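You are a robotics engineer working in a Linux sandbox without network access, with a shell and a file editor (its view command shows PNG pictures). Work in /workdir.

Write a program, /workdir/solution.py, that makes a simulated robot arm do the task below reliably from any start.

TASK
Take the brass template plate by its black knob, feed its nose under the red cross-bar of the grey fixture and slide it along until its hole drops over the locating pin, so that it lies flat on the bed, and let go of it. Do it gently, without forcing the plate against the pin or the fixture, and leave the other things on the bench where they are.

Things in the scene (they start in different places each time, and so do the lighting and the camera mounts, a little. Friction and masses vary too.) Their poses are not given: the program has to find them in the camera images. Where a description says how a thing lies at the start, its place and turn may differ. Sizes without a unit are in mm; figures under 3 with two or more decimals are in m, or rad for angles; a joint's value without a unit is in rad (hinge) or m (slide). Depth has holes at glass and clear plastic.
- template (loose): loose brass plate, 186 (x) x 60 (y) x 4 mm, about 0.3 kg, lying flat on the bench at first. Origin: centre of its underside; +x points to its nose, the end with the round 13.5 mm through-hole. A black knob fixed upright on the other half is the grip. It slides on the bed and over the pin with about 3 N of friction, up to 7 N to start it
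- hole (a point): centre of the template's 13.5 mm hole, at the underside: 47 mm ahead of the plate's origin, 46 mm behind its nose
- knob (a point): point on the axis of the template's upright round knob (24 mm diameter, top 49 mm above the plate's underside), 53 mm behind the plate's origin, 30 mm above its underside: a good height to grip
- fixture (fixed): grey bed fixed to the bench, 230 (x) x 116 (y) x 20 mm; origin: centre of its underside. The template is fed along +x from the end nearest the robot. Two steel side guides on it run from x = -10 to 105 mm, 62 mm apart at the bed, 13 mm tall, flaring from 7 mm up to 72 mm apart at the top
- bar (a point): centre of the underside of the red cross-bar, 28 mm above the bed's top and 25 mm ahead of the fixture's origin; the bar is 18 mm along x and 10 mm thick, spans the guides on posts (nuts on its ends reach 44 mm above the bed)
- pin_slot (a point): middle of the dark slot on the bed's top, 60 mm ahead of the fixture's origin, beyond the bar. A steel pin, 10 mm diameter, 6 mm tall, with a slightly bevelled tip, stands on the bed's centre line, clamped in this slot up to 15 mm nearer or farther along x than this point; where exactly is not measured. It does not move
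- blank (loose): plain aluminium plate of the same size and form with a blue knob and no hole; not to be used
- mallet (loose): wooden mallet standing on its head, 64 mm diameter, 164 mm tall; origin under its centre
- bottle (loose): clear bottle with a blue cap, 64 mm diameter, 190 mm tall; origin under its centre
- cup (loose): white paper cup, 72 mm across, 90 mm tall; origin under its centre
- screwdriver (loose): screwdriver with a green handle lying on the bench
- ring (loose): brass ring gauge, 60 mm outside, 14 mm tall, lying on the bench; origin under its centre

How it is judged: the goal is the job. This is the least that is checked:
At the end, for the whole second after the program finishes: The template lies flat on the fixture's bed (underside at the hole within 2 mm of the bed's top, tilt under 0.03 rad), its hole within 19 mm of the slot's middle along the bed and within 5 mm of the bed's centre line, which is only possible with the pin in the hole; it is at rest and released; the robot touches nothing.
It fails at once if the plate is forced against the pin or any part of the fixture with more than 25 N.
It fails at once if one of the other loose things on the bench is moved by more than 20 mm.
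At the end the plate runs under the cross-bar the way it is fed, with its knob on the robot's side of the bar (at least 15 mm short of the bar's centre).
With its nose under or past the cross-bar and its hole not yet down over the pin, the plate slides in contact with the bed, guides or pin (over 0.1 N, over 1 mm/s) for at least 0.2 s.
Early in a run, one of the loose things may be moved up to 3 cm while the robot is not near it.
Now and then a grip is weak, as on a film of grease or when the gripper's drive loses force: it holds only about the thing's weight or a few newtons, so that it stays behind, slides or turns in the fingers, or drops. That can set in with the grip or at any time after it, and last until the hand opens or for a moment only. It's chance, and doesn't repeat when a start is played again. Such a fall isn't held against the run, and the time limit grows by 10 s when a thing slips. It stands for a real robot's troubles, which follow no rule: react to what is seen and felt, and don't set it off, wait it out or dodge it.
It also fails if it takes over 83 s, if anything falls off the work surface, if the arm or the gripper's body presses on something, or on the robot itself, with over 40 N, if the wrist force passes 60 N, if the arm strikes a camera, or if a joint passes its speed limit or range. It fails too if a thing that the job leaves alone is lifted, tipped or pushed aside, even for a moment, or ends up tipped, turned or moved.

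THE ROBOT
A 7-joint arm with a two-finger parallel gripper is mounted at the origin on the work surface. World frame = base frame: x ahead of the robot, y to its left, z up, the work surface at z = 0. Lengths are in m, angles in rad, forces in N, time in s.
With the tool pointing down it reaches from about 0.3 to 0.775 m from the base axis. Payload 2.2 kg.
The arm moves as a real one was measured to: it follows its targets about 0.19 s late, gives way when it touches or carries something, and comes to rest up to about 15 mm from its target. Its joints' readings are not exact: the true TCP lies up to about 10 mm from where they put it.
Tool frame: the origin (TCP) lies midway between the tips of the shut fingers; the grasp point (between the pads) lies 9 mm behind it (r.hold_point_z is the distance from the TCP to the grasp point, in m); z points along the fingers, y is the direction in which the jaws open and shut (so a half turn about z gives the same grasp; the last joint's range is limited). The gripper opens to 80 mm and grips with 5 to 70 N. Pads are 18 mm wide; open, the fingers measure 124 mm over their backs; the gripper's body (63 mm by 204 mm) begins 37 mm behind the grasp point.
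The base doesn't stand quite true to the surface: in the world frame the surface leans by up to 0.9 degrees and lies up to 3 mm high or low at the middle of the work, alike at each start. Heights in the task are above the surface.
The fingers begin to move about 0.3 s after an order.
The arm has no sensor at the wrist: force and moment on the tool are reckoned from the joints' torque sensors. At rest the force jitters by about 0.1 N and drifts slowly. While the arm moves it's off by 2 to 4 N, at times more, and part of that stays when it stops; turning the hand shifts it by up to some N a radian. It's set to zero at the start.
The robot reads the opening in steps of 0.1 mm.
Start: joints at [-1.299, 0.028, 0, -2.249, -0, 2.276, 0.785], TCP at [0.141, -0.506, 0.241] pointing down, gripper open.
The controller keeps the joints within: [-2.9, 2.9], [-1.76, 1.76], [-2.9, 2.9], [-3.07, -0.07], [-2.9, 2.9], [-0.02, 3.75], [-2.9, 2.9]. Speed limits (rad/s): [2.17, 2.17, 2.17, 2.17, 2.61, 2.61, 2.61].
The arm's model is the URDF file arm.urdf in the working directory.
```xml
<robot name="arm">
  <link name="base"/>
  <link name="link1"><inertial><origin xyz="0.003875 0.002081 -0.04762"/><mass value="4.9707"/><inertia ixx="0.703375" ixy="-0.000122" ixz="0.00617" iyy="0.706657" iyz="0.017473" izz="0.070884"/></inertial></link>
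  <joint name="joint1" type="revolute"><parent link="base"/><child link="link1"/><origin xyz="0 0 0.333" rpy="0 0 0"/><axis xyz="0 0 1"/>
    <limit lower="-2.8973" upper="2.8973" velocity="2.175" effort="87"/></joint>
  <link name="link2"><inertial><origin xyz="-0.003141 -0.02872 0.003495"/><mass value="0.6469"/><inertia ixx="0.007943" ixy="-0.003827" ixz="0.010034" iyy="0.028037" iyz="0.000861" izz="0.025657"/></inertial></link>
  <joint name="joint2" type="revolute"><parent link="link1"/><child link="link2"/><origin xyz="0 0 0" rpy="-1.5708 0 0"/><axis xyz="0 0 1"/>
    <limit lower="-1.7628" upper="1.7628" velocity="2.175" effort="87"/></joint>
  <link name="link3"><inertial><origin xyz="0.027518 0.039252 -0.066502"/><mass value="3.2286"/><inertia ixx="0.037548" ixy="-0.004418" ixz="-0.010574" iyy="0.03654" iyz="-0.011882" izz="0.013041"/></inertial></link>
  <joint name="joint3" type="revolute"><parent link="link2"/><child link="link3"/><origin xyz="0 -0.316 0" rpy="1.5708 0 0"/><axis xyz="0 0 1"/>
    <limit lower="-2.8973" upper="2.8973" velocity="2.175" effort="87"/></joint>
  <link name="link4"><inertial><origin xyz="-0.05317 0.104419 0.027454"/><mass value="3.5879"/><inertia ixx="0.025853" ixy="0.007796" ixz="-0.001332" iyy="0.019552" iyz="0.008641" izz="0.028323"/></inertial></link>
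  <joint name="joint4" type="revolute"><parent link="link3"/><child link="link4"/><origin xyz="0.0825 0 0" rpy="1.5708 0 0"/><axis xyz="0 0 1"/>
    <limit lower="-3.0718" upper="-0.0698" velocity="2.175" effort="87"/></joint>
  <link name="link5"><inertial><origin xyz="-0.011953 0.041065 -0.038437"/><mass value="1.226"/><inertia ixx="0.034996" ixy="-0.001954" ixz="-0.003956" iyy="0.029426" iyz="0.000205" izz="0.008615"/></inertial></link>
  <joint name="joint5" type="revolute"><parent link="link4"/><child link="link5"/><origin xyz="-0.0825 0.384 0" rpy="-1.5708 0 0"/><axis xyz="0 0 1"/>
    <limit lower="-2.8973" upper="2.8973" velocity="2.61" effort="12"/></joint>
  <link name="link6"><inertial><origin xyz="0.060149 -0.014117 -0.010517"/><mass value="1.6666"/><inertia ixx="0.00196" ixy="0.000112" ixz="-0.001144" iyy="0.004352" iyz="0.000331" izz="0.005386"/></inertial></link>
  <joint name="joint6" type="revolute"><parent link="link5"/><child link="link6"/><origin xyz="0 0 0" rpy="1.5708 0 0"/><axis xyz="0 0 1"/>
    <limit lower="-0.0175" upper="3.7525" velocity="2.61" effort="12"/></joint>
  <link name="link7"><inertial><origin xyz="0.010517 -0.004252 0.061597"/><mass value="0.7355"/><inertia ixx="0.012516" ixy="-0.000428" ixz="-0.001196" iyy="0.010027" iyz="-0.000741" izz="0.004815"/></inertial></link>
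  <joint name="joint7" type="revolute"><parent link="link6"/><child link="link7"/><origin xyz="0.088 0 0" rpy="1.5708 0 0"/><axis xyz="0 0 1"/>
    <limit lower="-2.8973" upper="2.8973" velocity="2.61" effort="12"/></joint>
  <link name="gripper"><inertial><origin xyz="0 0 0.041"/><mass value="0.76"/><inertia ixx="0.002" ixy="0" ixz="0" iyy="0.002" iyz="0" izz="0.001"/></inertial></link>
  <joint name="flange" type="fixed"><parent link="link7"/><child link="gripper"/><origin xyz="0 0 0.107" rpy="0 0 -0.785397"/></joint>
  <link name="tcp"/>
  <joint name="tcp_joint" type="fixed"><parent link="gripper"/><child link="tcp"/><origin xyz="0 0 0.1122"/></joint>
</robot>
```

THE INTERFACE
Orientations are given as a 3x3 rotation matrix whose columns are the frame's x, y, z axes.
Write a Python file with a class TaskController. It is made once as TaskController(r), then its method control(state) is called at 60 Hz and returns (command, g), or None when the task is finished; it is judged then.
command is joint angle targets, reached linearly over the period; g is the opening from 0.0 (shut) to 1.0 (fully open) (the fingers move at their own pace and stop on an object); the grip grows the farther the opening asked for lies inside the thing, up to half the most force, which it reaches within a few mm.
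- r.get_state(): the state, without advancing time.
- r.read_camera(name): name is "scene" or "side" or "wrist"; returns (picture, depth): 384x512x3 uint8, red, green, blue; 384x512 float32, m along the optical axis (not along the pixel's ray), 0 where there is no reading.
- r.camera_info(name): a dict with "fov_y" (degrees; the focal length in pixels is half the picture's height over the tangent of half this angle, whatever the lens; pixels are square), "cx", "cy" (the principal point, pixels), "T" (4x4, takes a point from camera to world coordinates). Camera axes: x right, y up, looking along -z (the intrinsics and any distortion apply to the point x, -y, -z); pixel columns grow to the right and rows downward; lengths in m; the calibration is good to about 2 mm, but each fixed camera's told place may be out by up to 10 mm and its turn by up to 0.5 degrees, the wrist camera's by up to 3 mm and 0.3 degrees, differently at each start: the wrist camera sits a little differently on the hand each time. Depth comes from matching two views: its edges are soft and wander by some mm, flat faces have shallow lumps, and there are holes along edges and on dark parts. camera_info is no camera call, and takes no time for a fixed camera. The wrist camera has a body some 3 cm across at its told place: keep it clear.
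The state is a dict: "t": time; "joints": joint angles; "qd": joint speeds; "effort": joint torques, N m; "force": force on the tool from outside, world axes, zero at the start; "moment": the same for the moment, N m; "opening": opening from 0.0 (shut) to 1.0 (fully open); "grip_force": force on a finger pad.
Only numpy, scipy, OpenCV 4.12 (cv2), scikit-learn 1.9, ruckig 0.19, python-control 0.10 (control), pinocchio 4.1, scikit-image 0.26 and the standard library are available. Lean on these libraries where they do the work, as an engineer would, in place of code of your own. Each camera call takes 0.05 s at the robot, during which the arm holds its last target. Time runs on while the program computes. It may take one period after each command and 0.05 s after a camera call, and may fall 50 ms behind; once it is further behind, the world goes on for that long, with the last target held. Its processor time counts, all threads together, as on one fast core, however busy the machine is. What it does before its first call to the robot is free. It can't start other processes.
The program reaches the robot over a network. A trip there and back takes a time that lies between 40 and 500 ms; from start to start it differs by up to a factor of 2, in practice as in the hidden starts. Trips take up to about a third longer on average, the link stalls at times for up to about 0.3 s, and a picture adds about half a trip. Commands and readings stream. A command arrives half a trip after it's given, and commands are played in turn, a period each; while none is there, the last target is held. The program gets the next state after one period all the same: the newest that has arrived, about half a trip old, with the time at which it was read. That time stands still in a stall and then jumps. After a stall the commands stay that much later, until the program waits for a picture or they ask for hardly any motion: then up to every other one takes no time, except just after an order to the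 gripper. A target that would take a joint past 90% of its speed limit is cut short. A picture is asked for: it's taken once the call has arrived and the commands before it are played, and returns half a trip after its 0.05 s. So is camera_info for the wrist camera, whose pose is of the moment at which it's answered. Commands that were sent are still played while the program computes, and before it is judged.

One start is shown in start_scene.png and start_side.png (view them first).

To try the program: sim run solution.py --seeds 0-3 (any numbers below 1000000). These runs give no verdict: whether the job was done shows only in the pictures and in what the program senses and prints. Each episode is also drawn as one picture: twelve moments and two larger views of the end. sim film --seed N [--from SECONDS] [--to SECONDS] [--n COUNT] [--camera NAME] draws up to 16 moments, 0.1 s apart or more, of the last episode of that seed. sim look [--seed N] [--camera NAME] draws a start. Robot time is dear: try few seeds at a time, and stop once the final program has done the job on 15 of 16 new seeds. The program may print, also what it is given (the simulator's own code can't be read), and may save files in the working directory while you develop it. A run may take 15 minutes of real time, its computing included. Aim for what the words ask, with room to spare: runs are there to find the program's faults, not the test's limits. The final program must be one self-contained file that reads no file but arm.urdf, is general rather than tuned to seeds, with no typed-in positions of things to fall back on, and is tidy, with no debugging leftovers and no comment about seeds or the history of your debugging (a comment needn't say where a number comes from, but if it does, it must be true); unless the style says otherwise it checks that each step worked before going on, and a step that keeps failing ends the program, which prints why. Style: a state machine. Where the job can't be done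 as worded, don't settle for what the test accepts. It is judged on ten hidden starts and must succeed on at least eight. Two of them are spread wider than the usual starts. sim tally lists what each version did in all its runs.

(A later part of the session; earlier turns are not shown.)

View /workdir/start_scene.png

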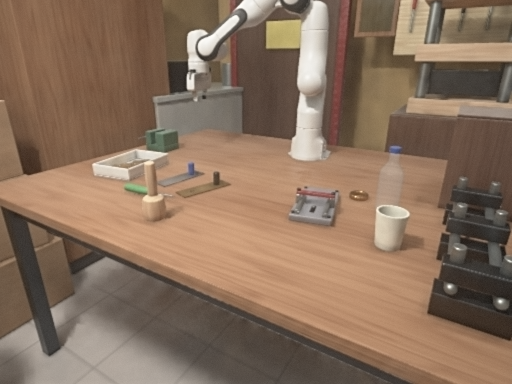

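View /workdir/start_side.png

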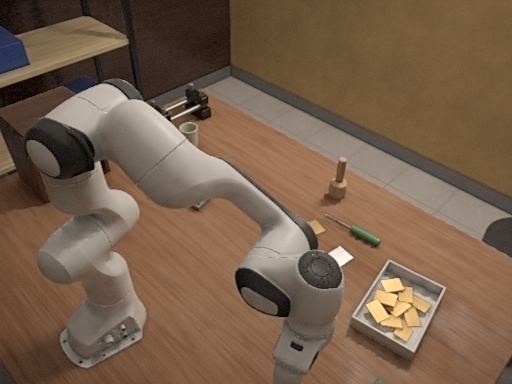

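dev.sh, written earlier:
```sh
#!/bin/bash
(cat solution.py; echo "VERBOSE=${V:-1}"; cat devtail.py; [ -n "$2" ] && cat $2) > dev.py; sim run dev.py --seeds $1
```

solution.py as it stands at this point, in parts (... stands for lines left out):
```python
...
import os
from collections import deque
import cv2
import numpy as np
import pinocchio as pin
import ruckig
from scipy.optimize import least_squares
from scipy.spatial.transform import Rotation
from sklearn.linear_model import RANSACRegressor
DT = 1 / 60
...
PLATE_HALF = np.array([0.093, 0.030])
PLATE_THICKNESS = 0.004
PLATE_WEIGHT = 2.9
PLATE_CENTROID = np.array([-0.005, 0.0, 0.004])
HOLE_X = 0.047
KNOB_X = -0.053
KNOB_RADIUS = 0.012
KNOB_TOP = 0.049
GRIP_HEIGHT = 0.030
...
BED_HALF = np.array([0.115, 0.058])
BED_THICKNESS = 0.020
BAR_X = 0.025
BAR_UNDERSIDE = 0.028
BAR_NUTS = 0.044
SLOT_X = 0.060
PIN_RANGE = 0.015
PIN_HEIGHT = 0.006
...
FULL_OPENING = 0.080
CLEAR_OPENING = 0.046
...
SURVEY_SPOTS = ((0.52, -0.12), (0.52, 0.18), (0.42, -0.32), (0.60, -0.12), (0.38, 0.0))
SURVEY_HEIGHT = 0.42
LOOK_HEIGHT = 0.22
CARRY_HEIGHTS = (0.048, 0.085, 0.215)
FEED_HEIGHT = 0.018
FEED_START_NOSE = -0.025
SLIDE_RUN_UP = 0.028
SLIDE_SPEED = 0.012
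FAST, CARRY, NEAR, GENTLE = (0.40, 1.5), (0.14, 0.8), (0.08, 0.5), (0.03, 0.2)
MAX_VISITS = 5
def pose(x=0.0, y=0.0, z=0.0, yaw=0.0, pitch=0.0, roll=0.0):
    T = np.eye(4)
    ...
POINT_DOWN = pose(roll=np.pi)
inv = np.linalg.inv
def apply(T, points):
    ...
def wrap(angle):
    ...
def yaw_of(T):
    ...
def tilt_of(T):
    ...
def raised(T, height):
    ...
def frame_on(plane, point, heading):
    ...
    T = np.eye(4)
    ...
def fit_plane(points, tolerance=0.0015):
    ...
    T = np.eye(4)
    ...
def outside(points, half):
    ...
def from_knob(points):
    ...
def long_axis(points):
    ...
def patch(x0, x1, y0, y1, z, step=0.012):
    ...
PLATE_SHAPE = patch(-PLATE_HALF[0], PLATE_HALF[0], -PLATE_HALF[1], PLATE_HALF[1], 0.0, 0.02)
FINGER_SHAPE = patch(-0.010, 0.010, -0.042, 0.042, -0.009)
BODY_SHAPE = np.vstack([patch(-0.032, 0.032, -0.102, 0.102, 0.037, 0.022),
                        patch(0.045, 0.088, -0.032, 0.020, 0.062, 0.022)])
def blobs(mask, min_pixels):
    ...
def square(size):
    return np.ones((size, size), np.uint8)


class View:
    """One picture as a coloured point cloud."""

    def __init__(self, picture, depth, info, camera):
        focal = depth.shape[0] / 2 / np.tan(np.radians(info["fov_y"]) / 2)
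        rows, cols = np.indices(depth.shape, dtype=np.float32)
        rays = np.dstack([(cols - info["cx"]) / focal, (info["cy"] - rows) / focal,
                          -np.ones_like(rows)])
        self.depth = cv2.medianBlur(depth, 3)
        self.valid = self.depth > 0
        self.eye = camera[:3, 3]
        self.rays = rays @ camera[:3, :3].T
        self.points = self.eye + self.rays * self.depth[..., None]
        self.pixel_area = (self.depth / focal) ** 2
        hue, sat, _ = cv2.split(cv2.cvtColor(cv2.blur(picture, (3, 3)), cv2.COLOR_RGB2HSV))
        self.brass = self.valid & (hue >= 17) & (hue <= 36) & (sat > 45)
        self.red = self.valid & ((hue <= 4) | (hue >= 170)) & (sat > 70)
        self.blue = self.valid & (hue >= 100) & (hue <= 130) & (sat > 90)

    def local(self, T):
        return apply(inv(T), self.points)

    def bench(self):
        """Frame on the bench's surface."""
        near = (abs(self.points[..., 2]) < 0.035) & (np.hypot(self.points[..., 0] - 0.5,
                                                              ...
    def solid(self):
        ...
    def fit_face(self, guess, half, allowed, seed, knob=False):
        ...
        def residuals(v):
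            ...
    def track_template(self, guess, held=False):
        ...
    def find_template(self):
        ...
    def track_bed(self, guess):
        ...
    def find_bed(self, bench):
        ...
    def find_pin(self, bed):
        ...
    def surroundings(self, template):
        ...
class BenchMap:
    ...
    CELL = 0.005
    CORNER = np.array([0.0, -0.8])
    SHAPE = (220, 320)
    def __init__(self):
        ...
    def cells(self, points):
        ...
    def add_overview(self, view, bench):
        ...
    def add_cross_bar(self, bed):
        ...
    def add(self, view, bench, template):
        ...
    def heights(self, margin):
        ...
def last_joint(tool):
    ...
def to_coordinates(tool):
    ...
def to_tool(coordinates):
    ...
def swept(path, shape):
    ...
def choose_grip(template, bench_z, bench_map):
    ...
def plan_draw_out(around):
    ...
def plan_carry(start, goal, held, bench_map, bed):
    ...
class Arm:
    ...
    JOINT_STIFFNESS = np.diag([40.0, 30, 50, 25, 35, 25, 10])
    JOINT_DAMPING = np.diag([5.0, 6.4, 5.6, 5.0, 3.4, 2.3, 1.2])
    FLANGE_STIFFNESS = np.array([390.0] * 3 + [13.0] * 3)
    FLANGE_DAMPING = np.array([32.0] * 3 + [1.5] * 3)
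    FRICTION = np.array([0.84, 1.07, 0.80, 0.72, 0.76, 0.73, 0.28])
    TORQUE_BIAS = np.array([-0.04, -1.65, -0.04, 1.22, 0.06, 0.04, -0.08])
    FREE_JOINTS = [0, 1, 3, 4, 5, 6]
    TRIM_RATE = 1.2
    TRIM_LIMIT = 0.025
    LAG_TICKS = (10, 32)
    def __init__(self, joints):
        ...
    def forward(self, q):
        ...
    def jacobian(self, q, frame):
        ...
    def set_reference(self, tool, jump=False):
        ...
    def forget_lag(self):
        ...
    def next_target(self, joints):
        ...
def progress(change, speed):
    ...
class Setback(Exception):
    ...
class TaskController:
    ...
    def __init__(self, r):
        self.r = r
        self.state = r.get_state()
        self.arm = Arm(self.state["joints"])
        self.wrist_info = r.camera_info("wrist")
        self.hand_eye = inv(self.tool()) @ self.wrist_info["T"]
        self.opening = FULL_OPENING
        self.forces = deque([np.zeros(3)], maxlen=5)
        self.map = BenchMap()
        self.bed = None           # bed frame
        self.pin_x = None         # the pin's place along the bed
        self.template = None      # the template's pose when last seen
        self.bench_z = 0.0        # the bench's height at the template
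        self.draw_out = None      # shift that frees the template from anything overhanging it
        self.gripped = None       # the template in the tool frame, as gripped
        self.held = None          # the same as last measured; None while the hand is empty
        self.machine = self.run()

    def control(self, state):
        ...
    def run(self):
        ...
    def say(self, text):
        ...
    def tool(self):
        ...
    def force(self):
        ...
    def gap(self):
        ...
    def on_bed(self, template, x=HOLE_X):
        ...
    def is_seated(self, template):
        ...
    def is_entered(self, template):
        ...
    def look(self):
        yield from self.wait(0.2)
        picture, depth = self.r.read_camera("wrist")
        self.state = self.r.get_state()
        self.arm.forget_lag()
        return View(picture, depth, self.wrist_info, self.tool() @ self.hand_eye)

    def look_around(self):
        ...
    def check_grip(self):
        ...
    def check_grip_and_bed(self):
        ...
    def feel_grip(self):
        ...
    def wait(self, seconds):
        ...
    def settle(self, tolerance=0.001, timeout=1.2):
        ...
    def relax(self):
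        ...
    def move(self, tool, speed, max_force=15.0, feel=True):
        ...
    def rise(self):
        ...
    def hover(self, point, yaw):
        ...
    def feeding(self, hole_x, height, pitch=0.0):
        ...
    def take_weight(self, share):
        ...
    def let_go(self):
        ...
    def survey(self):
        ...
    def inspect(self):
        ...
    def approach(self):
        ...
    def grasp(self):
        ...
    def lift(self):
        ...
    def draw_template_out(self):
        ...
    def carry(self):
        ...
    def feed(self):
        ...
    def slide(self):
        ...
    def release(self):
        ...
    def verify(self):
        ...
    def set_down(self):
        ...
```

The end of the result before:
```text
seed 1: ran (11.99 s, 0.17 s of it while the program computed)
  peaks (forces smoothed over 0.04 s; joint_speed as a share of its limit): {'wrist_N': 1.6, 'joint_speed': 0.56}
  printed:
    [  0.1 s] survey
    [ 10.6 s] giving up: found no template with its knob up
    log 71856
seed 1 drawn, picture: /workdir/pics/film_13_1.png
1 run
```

```bash
cd /workdir; cat > pics.py <<'EOF'
import pickle,sys,cv2,numpy as np
log,P,marks=pickle.load(open(f'data/run_{sys.argv[1]}.pkl','rb'))
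I=[p[0][...,::-1] for p in P]; 
if len(sys.argv)>2: I=[I[int(i)] for i in sys.argv[2:]]
while len(I)%4: I.append(0*I[0])
cv2.imwrite('a.png',np.vstack([np.hstack(I[i:i+4]) for i in range(0,len(I),4)]))
EOF
python pics.py 71856
```

View /workdir/a.png

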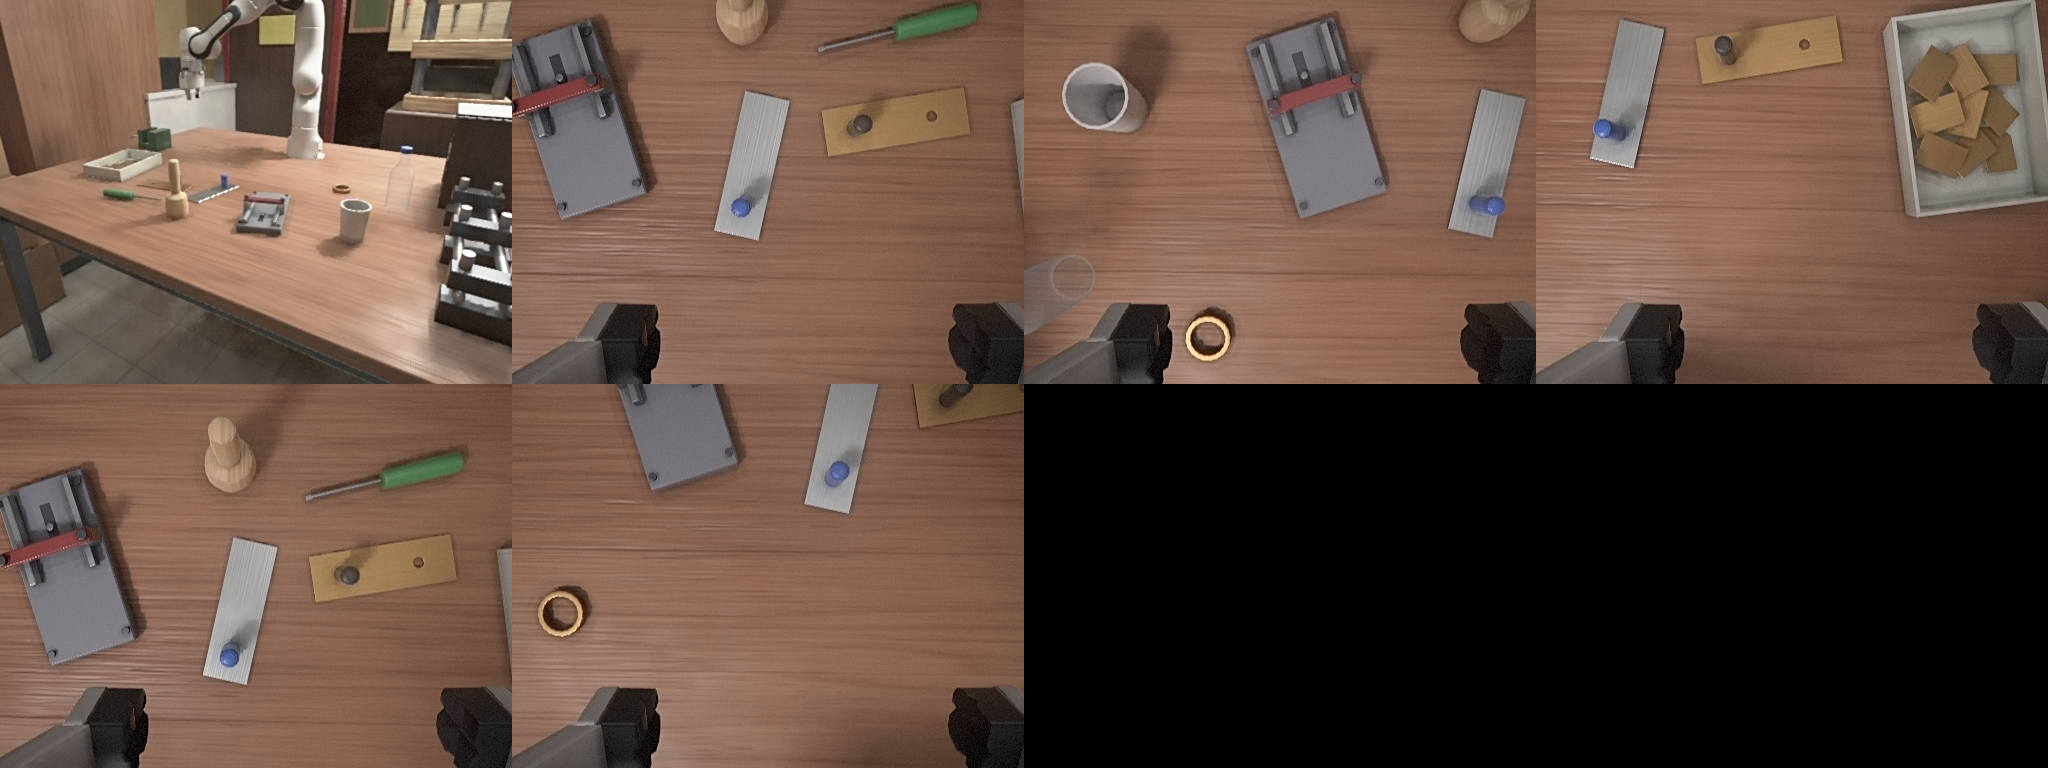

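```bash
cd /workdir; cat > an6.py <<'EOF'
import pickle,glob
from solution import *
np.set_printoptions(precision=2,suppress=True,linewidth=170)
L=[(lambda p:(p[1],p[2],p[3],p[3]['T']))(pickle.load(open(f,'rb'))[1][1]) for f in sorted(glob.glob('data/sv*.pkl')+glob.glob('data/id*'))]+[pickle.load(open('data/run_71856.pkl','rb'))[1][1]]
for a in L:
    v=View(*a); b=v.bench(); h=v.local(b)[...,2]; im=cv2.blur(a[0],(3,3)).astype('f4')
    wood=np.median(im[abs(h)<.001],0)
    out=[]
    for g in (1,np.array([1,.73,.56])*wood[0]/wood):
        H,S,V=cv2.split(cv2.cvtColor((im*g).astype('f4'),cv2.COLOR_RGB2HSV)); H=(H+180)%360-180
        pl=cv2.erode(((h>.0025)&(h<.006)&(S>.35)&(H>26)).astype('u1'),square(5))>0
        bar=cv2.erode(((abs(h-.058)<.003)&(S>.3)&(H<15)&(H>-40)).astype('u1'),square(3))>0
        out+=[np.percentile(H[abs(h)<.001],[1,50,99]),np.percentile(H[pl],[1,50,99]),np.percentile(H[bar],[50,95]) if bar.any() else None]
    print(wood/wood[0],*out)
EOF
python an6.py
```

```text
[1.   0.74 0.6 ] [18.67 21.11 23.27] [34.4  35.65 36.32] [0.   1.03] [21.56 23.4  25.07] [34.71 35.81 36.44] [2.85 3.86]
[1.   0.73 0.56] [21.25 23.33 25.2 ] [35.29 36.3  36.99] [0. 0.] [21.8  23.8  25.62] [35.67 36.74 37.43] [0.24 0.29]
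[1.   0.73 0.57] [20.38 21.92 23.77] [32.73 34.05 41.29] [0.   0.91] [21.36 22.94 24.73] [33.28 34.67 43.88] [1.3  2.19]
[1.   0.74 0.57] [21.67 23.64 25.31] [35.34 36.16 36.92] [0.   5.86] [21.94 23.83 25.44] [35.11 35.9  36.64] [0.63 6.27]
[1.   0.76 0.61] [20.   22.04 24.38] [35.82 36.86 37.61] None [21.3  22.75 24.55] [34.46 35.39 36.07] None
[1.   0.76 0.61] [20.   22.91 24.83] [35.81 36.62 37.32] [0.97 2.07] [21.32 23.15 24.83] [34.36 35.07 35.68] [4.07 5.24]
[1.   0.76 0.62] [20.   22.35 24.88] [37.18 38.11 38.92] [0.   0.81] [21.19 22.83 24.77] [35.18 36.02 36.71] [2.97 3.81]
[1.   0.76 0.6 ] [20.   23.08 25.2 ] [35.17 36.49 37.22] [0.   3.27] [20.53 23.01 24.76] [33.53 34.73 35.37] [3.3  5.61]
[1.   0.73 0.57] [20.   22.   23.61] [34.84 35.73 36.28] [0.94 1.9 ] [21.51 23.17 24.74] [35.38 36.32 36.86] [2.44 3.46]
[1.   0.72 0.59] [16.96 19.64 22.5 ] [30.42 31.62 32.43] [0. 0.] [21.8  23.45 25.92] [32.92 34.14 34.91] [3.19 5.27]
```

```bash
cd /workdir; python - <<'EOF'
s=open('solution.py').read()
a=s.index("        hue, sat, _ = cv2.split"); b=s.index("    def local(self, T)")
s=s[:a]+'''        smooth = cv2.blur(picture, (3, 3)).astype(np.float32)
        hue, sat, _ = cv2.split(cv2.cvtColor(smooth, cv2.COLOR_RGB2HSV))
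        # The light's tint shifts all hues, so brass and red are told by their hue beside the wood's.
        if wood_hue is None:
            wood_hue = np.median(hue[self.valid & (abs(self.points[..., 2]) < 0.035)])
        self.wood_hue = wood_hue
        hue = (hue - wood_hue) % 360
        self.brass = self.valid & (hue > 6) & (hue < 50) & (sat > 0.2)
        self.red = self.valid & (hue > 315) & (hue < 350) & (sat > 0.25)
        self.blue = self.valid & (hue > 175) & (hue < 240) & (sat > 0.35)

'''+s[b:]
s=s.replace("def __init__(self, picture, depth, info, camera):","def __init__(self, picture, depth, info, camera, wood_hue=None):")
s=s.replace('''        return View(picture, depth, self.wrist_info, self.tool() @ self.hand_eye)
''','''        view = View(picture, depth, self.wrist_info, self.tool() @ self.hand_eye, self.wood_hue)
        self.wood_hue = view.wood_hue
        return view
''')
s=s.replace("        self.bed = None           # bed frame\n","        self.wood_hue = None      # the bench's hue in the first wrist picture\n        self.bed = None           # bed frame\n")
open('solution.py','w').write(s)
EOF
./dev.sh 1
```

```text
seed 1: ran (42.38 s, 0.57 s of it while the program computed)
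  peaks (forces smoothed over 0.04 s; joint_speed as a share of its limit): {'wrist_N': 3.74, 'joint_speed': 0.42}
  printed:
    [  0.1 s] survey
    [  2.8 s] inspect
    [  5.0 s] approach
    [  7.2 s] grasp
       turn 0.0 [  635.7  -282.3     5.6    -2.7   -24.2 -1405.7]
    [ 13.7 s] lift
       15.1 slip [-1.7  1.   0.4  0.7 25.8 -9. ] gap 23.0 grip 35.0 [ 0.5  1.3 -4.2]
    [ 15.1 s] carry
       carry [  626.3  -225.1    27.  -1403.2] [474.3  80.1  25.7 321.2] (0.085, array([ 390.3, -132.5,   26.3, -541. ]))
       18.5 slip [-1.8  1.1  0.5  1.3 26.4 -9. ] gap 23.0 grip 35.0 [ 1.7  0.1 -2.7]
       20.5 slip [ -1.8   1.2   0.6   1.7  26.3 -10.9] gap 23.0 grip 35.0 [ 1.6  2.3 -3.8]
       22.4 slip [-1.8  1.1  0.5  0.9 26.1 -8.3] gap 23.0 grip 35.0 [ 0.7  2.5 -4.1]
       24.3 slip [ -1.7   1.2   0.5   0.7  26.2 -10.1] gap 23.0 grip 35.0 [ 1.3  3.9 -3.8]
            bed d [ -0.4   2.9   4.9 -18.2  -7.6  11.3] hole [-69.9  -5.1  60.2  18.    8.1 -14.2] pin 53.6
    [ 25.5 s] feed
       25.9 slip [ -1.8   1.3   0.5   1.4  25.7 -11.5] gap 23.0 grip 35.0 [ 1.   4.8 -2.8]
            bed d [-3.   2.6 -1.4 27.9  0.5 -3.8] hole [-67.8  -3.1  20.  -26.4  -0.4   2.3] pin 53.6
       29.2 slip [ -1.8   1.1   0.5   2.1  26.7 -10.2] gap 23.0 grip 35.0 [ 0.5  4.1 -4.4]
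            bed d [ 1.  -1.2 -1.5 -1.9  6.5 -4.9] hole [-10.    1.   19.2   2.2  -5.8   6.7] pin 53.6
       31.5 slip [ -1.8   1.2   0.5   0.5  26.  -10.2] gap 23.0 grip 35.0 [ 0.5  4.5 -3.5]
            bed d [ 1.  -0.2 -0.5 -1.3 -0.1  1. ] hole [24.2  0.1 18.4  0.1 -0.7 -0.9] pin 53.6
    [ 31.5 s] slide
       37.6 slip [ -1.8   1.2   0.4   1.4  26.7 -12. ] gap 23.0 grip 35.0 [-0.6  3.3  1.7]
            bed d [ 0.   0.3 -0.6 -0.7 -1.1  2. ] hole [53.5 -0.9 -0.  -0.2 -1.2 -4.5] pin 53.6
    [ 37.6 s] release
    [ 38.3 s] verify
    [ 40.8 s] done: the hole is 0.7 mm along and -0.6 mm across from the pin, -0.2 mm above the bed; tilt 0.004 rad
    log 71856
seed 1 drawn, picture: /workdir/pics/film_14_1.png
1 run
```

View /workdir/pics/film_14_1.png

```bash
cd /workdir; python pics.py 71856; cat > plot.py <<'EOF'
import pickle,sys
from solution import *
import matplotlib; matplotlib.use('Agg'); import matplotlib.pyplot as plt
log,P,marks=pickle.load(open(f'data/run_{sys.argv[1]}.pkl','rb'))
t0,t1=map(float,sys.argv[2:4]) if len(sys.argv)>2 else (0,99)
L=[l for l in log if t0<=l[0]['t']<=t1 and l[6] is not None]
held=[l[7] for l in log if l[7] is not None][-1]; bed=log[-1][6]
def v6(T): return np.r_[T[:3,3],pin.rpy.matrixToRpy(T[:3,:3])]*1000
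t=[l[0]['t'] for l in L]
A,B=(np.array([v6(inv(bed)@l[k]@held@pose(HOLE_X)) for l in L]) for k in(1,2))
fig,ax=plt.subplots(5,2,figsize=(18,13));ax=ax.T.ravel()
for i in range(6): ax[i].plot(t,A[:,i]);ax[i].plot(t,B[:,i]);ax[i].set_title('x y z roll pitch yaw'.split()[i])
ax[6].plot(t,[l[0]['force'] for l in L]);ax[7].plot(t,[l[0]['moment'] for l in L]);ax[8].plot(t,[l[4] for l in L]);ax[9].plot(t,[(l[0]['opening']*80,l[0]['grip_force'],l[9]*1000) for l in L])
for a in ax:a.grid()
plt.tight_layout();plt.savefig('b.png')
EOF
python plot.py 71856 24 39
```

View /workdir/a.png

View /workdir/b.png

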